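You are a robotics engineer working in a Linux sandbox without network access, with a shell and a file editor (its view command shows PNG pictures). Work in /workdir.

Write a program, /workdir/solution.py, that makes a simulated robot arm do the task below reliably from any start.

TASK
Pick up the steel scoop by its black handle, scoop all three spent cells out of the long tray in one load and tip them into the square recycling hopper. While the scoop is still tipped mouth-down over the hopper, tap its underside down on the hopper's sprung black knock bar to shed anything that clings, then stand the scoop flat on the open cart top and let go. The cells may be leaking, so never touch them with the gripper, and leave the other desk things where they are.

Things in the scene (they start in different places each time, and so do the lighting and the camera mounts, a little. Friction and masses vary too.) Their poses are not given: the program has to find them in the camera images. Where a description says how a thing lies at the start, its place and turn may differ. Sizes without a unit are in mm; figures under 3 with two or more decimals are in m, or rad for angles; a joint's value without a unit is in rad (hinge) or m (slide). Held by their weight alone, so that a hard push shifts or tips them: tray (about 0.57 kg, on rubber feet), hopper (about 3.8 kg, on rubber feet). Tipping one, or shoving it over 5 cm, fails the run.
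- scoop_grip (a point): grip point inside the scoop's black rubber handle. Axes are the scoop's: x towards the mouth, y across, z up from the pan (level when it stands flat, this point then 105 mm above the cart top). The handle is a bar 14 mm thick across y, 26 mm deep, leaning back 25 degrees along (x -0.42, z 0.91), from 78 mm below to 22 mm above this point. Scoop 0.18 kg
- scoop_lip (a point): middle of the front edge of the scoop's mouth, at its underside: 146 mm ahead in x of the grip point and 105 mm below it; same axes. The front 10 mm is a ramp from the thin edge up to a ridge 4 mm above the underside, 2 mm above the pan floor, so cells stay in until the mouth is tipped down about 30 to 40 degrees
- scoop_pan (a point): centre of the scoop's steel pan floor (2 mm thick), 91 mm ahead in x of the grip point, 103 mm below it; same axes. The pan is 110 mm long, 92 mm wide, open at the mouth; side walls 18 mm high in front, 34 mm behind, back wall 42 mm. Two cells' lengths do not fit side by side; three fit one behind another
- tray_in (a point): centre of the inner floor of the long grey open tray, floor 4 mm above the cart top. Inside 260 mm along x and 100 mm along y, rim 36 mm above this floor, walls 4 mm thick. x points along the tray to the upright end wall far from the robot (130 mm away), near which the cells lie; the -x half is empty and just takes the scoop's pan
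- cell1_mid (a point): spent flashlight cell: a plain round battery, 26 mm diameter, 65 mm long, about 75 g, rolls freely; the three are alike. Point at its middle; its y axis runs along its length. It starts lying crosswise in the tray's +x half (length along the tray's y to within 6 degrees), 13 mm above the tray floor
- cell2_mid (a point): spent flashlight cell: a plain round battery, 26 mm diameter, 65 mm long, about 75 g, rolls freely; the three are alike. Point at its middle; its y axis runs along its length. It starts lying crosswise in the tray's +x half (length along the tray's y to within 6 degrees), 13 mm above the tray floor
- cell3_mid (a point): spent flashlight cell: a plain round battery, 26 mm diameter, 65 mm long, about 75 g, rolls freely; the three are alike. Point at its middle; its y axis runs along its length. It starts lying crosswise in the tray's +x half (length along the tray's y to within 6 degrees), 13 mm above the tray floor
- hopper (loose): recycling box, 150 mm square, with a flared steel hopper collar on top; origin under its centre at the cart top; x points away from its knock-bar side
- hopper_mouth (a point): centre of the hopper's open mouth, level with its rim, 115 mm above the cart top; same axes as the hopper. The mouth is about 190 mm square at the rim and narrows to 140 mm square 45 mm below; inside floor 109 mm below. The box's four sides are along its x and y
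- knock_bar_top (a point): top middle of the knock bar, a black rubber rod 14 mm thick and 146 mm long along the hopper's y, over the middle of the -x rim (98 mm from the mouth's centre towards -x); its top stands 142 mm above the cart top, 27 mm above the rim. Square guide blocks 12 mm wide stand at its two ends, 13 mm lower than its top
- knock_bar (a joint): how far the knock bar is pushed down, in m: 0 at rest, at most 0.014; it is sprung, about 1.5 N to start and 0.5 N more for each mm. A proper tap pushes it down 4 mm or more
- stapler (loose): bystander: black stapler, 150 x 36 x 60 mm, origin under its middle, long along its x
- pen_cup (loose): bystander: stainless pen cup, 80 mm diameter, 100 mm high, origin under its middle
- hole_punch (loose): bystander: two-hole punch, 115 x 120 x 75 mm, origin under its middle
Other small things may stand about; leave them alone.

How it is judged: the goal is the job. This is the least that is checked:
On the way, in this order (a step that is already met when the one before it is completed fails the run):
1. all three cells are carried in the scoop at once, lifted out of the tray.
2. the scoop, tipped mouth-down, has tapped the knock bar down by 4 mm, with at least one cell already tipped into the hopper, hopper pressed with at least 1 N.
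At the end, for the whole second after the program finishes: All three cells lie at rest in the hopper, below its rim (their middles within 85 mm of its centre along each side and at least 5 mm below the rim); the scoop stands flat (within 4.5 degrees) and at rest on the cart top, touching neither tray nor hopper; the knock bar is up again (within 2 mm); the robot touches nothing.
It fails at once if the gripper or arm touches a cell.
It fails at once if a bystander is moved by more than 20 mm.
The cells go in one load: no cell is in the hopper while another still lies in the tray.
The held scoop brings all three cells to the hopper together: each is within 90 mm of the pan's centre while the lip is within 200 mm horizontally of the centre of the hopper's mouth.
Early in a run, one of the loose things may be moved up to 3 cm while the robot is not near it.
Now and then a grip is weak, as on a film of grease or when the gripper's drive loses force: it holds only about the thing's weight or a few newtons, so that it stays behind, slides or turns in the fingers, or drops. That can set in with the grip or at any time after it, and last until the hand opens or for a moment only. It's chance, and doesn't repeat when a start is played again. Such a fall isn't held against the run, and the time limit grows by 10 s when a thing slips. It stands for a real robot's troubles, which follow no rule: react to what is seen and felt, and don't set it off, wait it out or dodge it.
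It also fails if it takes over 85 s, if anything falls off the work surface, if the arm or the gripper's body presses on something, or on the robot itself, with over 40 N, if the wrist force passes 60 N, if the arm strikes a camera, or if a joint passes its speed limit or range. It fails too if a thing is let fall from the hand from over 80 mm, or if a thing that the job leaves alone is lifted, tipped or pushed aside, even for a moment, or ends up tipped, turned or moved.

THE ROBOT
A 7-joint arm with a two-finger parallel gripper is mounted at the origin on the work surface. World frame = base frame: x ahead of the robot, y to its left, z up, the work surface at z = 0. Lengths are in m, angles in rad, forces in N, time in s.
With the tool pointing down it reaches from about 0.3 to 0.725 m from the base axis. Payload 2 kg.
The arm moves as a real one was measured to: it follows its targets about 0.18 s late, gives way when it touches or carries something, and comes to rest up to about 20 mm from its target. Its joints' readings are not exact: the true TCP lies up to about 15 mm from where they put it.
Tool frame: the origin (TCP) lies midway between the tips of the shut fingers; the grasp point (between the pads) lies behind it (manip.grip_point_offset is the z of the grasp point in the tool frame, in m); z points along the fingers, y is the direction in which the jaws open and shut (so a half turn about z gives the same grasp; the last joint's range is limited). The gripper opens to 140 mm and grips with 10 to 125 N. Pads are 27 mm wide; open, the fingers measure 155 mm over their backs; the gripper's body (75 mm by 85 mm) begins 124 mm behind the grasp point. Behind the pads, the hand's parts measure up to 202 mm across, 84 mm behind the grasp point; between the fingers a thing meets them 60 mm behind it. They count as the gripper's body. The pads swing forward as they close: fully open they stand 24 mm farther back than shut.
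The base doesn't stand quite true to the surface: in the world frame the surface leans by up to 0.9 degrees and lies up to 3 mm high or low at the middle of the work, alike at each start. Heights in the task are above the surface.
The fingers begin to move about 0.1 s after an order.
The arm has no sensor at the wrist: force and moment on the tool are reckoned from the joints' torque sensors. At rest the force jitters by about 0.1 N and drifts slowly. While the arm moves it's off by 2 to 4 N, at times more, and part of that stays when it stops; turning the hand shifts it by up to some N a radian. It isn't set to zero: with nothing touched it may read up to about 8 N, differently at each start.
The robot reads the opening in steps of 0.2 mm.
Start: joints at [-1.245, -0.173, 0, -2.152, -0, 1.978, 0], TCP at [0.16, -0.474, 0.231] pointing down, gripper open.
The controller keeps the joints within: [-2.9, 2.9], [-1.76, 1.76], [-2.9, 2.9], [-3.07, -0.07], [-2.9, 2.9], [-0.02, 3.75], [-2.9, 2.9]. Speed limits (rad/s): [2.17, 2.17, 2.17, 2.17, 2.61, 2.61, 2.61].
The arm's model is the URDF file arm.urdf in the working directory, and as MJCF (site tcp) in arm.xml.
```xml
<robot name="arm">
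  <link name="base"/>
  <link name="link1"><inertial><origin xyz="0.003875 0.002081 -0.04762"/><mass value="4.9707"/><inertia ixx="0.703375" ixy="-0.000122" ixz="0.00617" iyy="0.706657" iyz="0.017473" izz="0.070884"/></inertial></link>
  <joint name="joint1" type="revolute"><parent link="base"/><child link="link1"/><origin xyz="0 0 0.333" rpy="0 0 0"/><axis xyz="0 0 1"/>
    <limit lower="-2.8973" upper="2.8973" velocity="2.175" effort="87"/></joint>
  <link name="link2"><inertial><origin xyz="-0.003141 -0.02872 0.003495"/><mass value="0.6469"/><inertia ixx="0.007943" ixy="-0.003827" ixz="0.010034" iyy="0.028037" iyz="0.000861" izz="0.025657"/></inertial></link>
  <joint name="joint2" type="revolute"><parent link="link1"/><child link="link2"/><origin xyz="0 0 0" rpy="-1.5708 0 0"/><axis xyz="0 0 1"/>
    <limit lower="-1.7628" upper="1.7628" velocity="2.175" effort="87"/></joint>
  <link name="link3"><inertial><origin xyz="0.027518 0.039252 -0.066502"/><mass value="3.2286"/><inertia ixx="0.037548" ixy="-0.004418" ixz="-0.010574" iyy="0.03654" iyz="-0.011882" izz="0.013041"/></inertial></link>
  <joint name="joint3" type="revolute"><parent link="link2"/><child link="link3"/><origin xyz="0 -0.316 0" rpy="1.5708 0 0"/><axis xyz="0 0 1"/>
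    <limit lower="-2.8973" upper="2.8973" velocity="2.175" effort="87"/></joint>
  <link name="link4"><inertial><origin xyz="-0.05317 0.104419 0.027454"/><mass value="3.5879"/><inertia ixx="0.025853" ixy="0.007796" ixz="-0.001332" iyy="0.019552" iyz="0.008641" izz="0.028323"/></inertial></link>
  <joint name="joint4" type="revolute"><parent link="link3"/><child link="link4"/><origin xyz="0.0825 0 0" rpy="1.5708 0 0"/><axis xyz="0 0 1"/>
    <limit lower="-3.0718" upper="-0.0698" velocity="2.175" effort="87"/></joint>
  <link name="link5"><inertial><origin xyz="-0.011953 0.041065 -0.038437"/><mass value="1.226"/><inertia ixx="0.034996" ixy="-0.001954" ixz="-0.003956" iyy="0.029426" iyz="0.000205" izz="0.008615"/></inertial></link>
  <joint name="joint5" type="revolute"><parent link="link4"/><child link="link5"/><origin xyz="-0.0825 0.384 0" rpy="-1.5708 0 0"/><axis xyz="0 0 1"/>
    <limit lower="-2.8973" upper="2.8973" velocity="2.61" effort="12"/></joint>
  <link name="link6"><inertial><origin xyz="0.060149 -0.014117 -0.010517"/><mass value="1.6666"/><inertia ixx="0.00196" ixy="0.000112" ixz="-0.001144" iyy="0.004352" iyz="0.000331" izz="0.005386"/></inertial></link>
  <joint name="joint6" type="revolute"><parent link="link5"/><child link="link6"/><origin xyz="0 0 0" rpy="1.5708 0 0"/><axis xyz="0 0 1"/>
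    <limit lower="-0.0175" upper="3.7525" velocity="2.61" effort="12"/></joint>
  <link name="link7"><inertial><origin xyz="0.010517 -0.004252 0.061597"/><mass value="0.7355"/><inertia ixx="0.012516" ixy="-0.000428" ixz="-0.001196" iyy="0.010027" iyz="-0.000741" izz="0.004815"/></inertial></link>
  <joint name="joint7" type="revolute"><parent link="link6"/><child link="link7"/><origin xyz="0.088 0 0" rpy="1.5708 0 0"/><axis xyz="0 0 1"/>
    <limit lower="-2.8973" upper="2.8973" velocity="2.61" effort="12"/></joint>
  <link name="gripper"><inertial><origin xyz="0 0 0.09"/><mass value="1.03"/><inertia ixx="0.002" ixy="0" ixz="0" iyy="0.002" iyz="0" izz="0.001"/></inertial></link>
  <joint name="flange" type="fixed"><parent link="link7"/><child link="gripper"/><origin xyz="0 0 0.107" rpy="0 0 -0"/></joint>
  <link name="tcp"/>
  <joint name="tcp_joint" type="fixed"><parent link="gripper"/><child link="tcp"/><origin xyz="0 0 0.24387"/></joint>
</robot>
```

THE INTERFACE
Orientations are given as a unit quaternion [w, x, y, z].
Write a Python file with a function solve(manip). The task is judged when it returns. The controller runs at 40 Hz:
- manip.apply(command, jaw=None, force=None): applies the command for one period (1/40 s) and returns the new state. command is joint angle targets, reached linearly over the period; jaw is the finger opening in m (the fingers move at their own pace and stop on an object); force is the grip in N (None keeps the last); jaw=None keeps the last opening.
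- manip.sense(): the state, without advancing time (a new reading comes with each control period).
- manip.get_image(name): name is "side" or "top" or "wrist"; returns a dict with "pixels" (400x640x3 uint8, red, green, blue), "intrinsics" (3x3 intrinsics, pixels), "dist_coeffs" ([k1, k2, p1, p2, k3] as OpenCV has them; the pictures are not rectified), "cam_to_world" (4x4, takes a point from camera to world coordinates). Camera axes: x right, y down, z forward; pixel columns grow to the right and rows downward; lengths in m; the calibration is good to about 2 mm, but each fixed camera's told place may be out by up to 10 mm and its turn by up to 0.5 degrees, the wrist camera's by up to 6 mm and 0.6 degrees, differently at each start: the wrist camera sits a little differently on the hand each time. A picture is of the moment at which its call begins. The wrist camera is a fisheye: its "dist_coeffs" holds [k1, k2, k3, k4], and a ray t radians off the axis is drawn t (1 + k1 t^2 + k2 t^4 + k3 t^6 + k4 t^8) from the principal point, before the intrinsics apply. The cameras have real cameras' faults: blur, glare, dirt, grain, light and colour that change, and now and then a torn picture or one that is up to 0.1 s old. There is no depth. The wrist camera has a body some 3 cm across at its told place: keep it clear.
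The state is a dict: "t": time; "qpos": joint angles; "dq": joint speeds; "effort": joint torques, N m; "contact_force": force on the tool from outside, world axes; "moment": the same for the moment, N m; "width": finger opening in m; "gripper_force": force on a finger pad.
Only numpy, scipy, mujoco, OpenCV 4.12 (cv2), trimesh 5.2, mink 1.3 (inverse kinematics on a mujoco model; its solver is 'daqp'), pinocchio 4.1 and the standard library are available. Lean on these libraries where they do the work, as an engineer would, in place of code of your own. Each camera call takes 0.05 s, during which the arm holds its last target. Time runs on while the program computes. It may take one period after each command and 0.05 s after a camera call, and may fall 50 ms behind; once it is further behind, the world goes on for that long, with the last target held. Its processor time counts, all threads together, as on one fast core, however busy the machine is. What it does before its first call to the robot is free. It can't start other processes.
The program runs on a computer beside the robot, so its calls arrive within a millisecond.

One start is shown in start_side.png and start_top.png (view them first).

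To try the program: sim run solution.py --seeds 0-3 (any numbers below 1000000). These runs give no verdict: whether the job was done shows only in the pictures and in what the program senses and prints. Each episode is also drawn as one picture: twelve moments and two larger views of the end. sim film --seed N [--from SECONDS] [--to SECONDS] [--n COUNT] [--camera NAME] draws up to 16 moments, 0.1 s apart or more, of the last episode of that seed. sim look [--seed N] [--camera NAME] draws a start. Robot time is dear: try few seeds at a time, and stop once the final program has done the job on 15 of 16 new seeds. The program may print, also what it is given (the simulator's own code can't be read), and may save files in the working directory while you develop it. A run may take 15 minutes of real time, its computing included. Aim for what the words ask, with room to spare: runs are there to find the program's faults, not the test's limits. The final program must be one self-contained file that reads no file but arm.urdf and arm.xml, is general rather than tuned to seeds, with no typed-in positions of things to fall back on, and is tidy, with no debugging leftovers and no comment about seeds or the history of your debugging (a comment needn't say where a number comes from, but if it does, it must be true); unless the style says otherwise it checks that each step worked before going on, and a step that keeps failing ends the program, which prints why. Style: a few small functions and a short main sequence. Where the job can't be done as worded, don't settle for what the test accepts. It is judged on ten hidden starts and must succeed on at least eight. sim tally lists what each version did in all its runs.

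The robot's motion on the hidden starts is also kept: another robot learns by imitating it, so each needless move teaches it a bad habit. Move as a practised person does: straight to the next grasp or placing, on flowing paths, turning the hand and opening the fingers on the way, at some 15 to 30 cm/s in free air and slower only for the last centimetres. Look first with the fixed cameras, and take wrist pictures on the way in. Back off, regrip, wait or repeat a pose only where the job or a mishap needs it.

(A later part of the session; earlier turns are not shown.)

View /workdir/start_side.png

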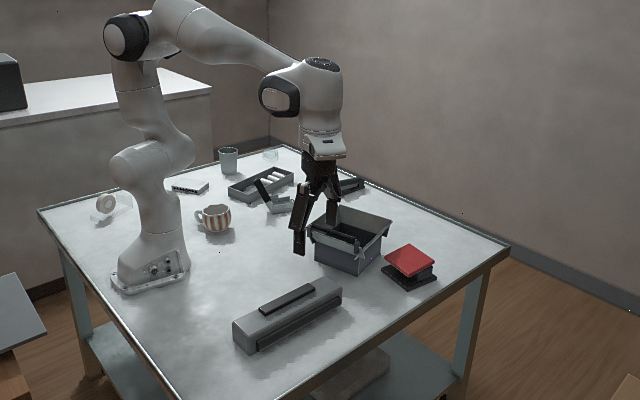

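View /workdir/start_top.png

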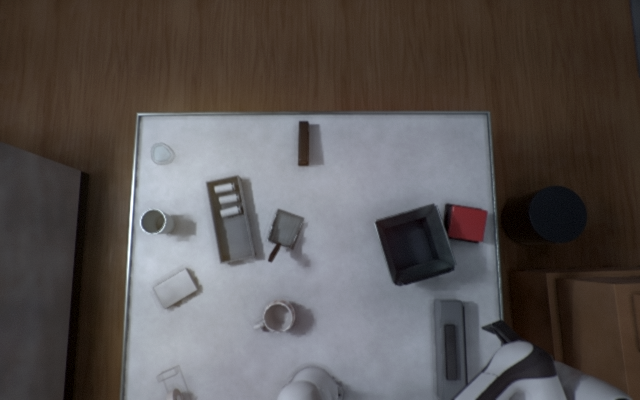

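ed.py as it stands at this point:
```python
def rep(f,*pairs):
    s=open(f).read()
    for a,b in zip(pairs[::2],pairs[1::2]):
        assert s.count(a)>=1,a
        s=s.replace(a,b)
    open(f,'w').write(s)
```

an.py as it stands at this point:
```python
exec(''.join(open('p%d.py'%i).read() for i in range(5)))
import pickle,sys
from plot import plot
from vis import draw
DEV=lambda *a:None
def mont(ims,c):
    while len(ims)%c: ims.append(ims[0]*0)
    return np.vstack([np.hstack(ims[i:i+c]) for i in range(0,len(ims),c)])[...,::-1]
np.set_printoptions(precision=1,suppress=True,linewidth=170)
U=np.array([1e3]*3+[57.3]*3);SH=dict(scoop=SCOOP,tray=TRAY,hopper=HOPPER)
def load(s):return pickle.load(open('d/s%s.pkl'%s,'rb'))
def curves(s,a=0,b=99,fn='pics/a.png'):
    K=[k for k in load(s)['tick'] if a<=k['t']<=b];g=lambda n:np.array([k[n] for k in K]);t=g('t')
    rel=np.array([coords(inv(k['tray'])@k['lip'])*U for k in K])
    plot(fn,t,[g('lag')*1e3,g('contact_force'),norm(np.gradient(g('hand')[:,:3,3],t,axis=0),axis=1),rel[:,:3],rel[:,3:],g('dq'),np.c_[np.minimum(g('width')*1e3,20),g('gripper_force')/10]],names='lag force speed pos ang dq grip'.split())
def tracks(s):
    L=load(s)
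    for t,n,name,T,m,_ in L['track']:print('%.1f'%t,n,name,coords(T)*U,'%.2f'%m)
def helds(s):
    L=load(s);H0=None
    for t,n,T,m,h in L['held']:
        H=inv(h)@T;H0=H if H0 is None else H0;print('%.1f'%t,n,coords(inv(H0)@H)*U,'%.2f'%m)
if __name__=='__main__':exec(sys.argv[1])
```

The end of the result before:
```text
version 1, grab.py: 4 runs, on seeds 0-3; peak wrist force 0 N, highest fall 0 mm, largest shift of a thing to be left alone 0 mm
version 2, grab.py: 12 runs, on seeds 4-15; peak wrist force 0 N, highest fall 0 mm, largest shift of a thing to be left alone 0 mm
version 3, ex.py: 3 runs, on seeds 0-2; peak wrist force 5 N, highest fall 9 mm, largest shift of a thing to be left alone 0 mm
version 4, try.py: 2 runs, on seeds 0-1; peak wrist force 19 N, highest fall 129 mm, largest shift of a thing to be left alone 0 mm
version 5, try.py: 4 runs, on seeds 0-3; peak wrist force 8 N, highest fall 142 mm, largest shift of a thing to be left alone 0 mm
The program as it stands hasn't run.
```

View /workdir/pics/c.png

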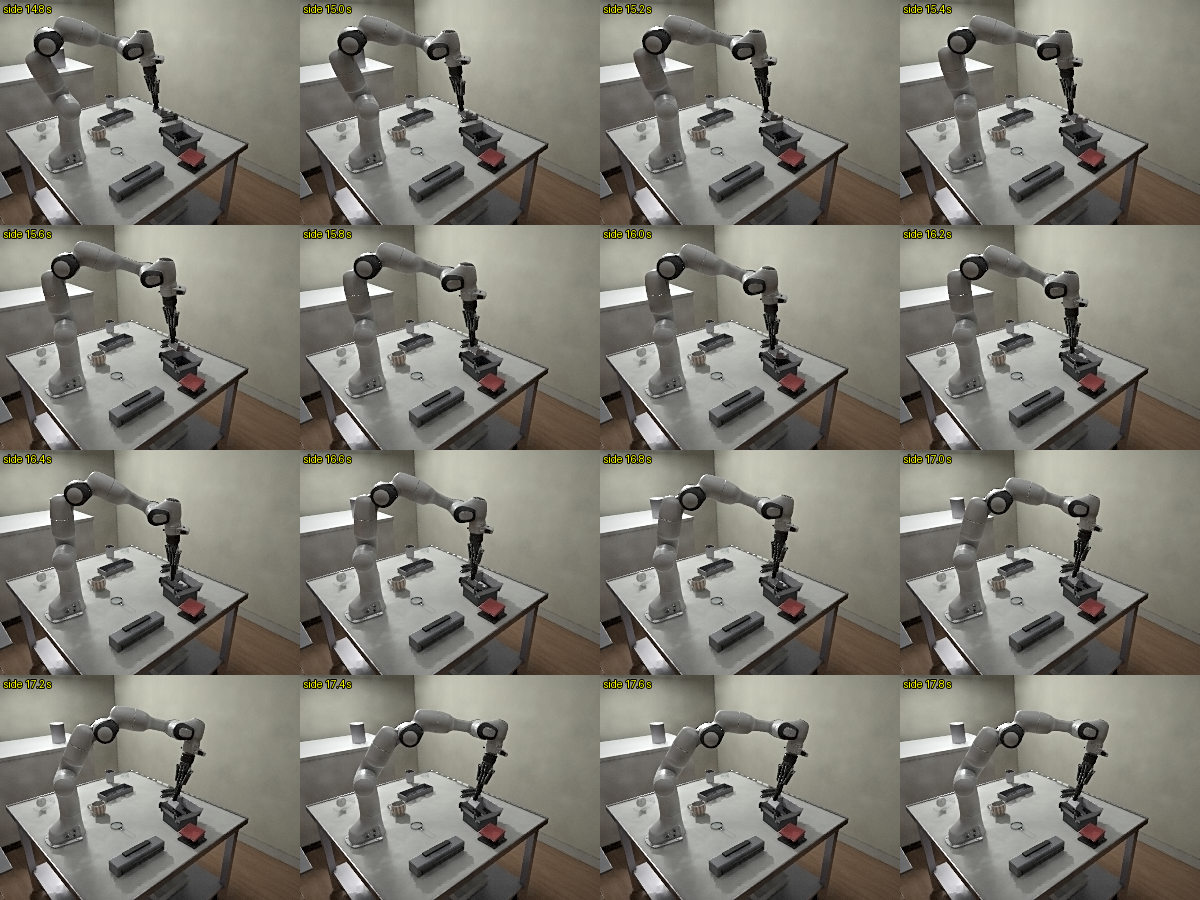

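```bash
cd /workdir; cat >> an.py <<'E'
E
python3 - <<'E'
from ed import rep
rep('an.py',"if __name__",'''def pour(seeds,fn='pics/a.png'):
    ims=[]
    for s in seeds:
        L=load(s);t1=[t for t,m in L['mark'] if m=='tipped'][0]
        for t,n,p in [p for p in L['pics'] if p[1]=='wrist' and p[0]<t1+.5][-10:]:
            k=min(L['tick'],key=lambda k:abs(k['t']-t));c=coords(inv(k['hopper'])@k['lip'])*U
            im=cv2.resize(cv2.normalize(p['pixels'][190:400,265:405],None,0,255,32),(200,300));cv2.putText(im,'x%d z%d p%d'%(c[0],c[2],c[4]),(2,14),0,.55,(255,0,0),2);ims.append(im)
    cv2.imwrite(fn,mont(ims,10))
def ends(seeds,fn='pics/b.png',i=-1):
    ims=[]
    for s in seeds:
        im=[p for p in load(s)['pics'] if p[1]=='top'][i][2]['pixels'][110:340,130:510];im=cv2.resize(im,None,fx=1.3,fy=1.3,interpolation=2);cv2.putText(im,str(s),(2,24),0,.8,(255,0,0),2);ims.append(im)
    cv2.imwrite(fn,mont(ims,4))
if __name__''')
E
python3 an.py "pour(range(4));ends(range(4));ends(range(4),'pics/c.png',-2);cv2.imwrite('pics/b.png',np.vstack([cv2.imread('pics/c.png'),cv2.imread('pics/b.png')]))"
```

View /workdir/pics/a.png

View /workdir/pics/b.png

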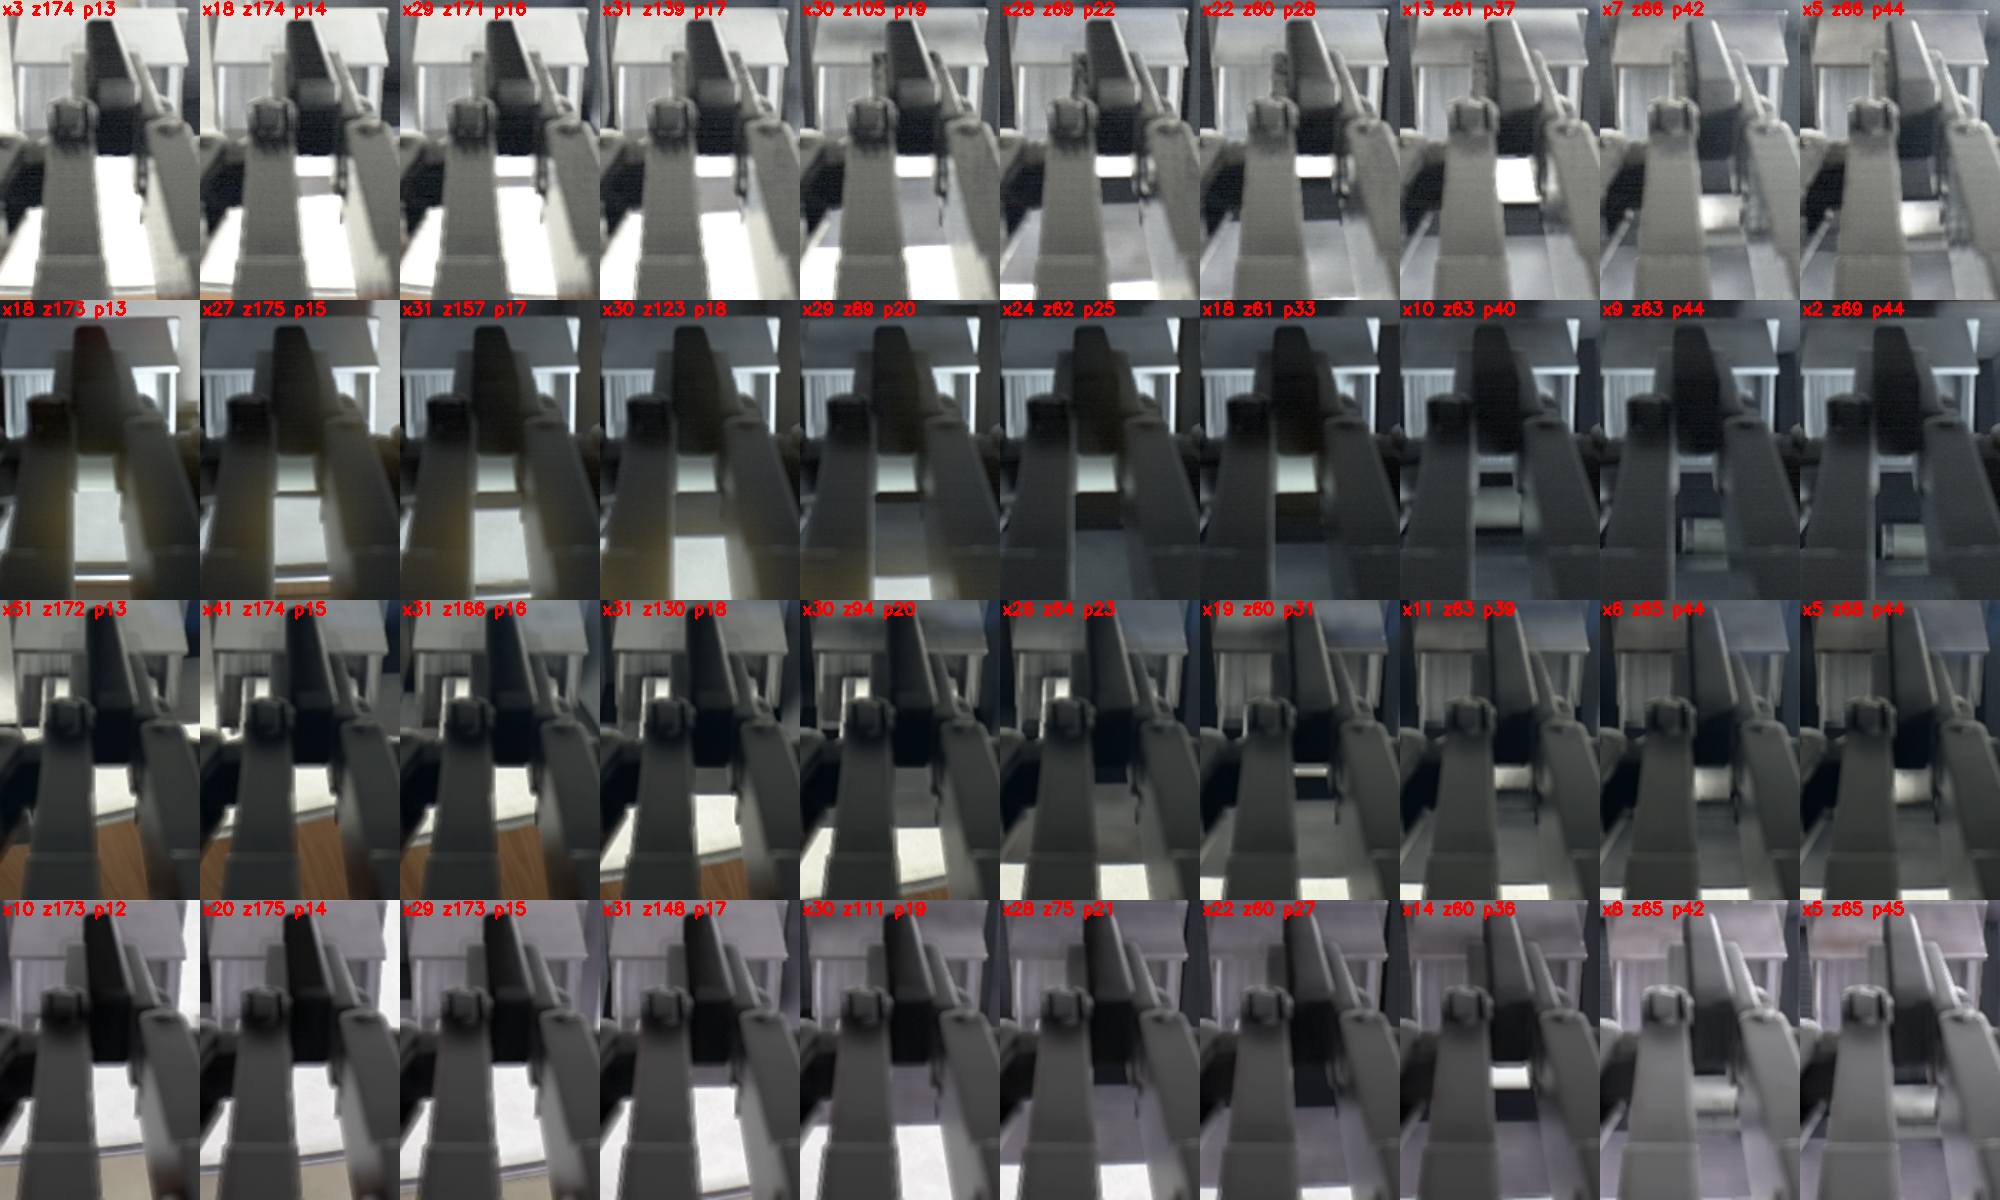

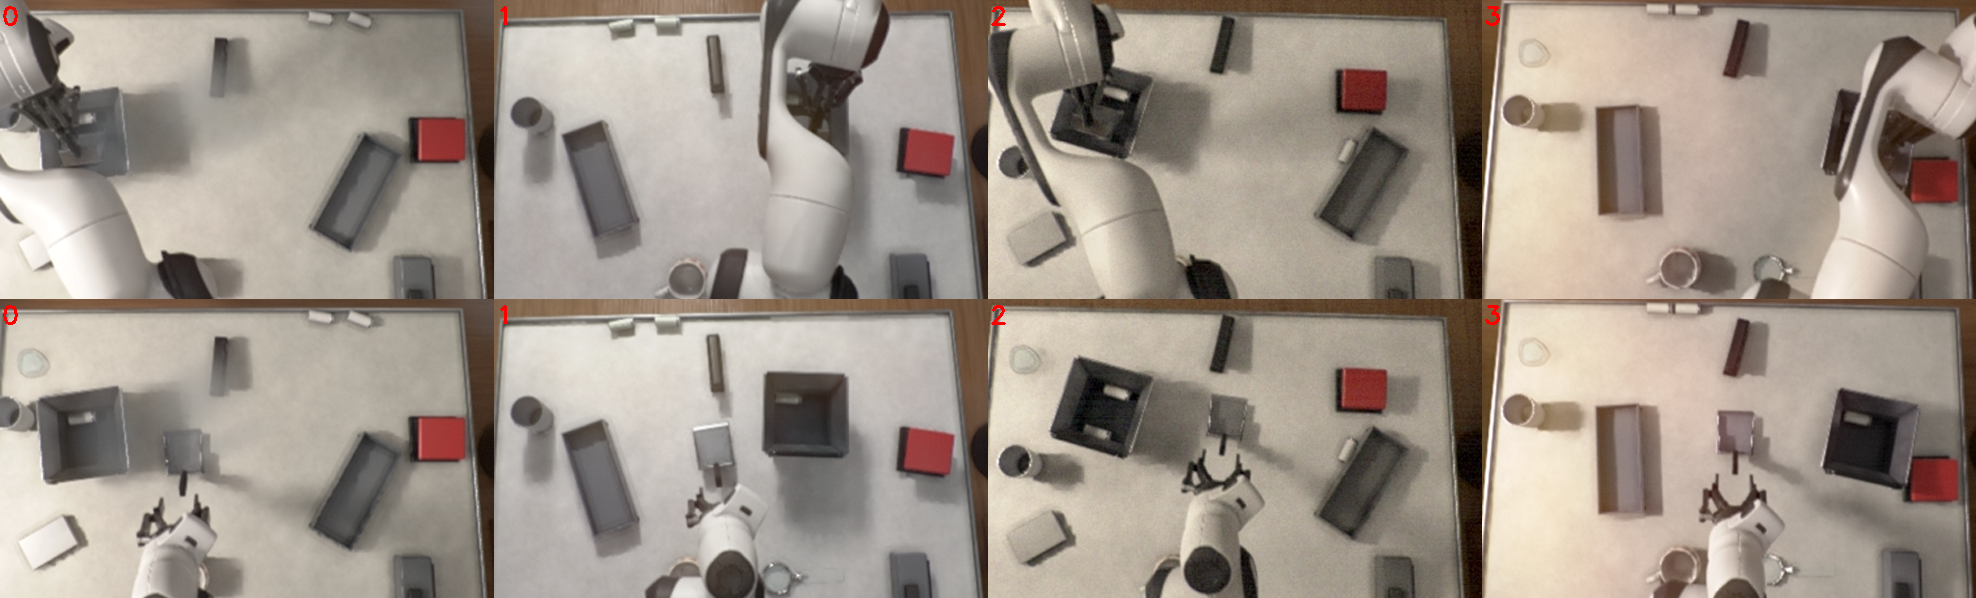

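```bash
cd /workdir; python3 an.py "
np.set_printoptions(precision=2)
for k in load(2)['tick'][::5]:
  if 11.6<k['t']<12.9:print(k['t'],k['ref'])
for s in range(4):
  q=np.array([k['ref'] for k in load(s)['tick']]);print(q.min(0),q.max(0))
import glob
out=[]
for f in sorted(glob.glob('d/start*')):
  v=View(pickle.load(open(f,'rb'))['top'][0]);th=[Thing('',TRAY,(.134,.054)),Thing('',HOPPER,(.1,.1)),Thing('',SCOOP)]
  for i,t in enumerate(th):t.pose,_=search(v,t.shape,th[:i])
  out.append([t.pose for t in th])
pickle.dump(out,open('d/layouts.pkl','wb'))
"
```

```text
11.725 [-0.62  0.02 -0.02 -2.56  0.28  3.04 -0.33]
11.85 [-0.62  0.02 -0.01 -2.58  0.34  3.07 -0.39]
12.025 [-0.59 -0.    0.02 -2.62  0.57  3.15 -0.58]
12.15 [-0.55 -0.03  0.01 -2.63  0.77  3.17 -0.75]
12.275 [-0.57 -0.08  0.01 -2.65  0.73  3.15 -0.72]
12.4 [-0.67 -0.13  0.08 -2.66  0.53  3.09 -0.55]
12.575 [-0.8  -0.24  0.15 -2.61  0.29  2.89 -0.34]
12.7 [-0.79 -0.28  0.13 -2.56  0.22  2.78 -0.28]
12.825 [-0.77 -0.31  0.11 -2.51  0.17  2.68 -0.23]
[-1.24 -1.01 -0.19 -2.94 -0.3   1.21 -0.22] [ 0.54  0.76  0.17 -0.81  0.16  3.04  0.48]
[-1.24 -0.88 -0.15 -2.86 -0.41  1.14 -0.29] [ 0.63  0.78  0.15 -0.81  0.14  2.96  0.65]
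[-1.24 -0.7  -0.18 -2.83 -0.9   1.42 -0.8 ] [ 0.49  0.65  0.21 -1.02  0.82  3.17  0.91]
[-1.24 -0.84 -0.22 -2.97 -0.96  1.39 -0.47] [ 0.61  0.56  0.2  -1.16  0.12  3.17  1.31]
```

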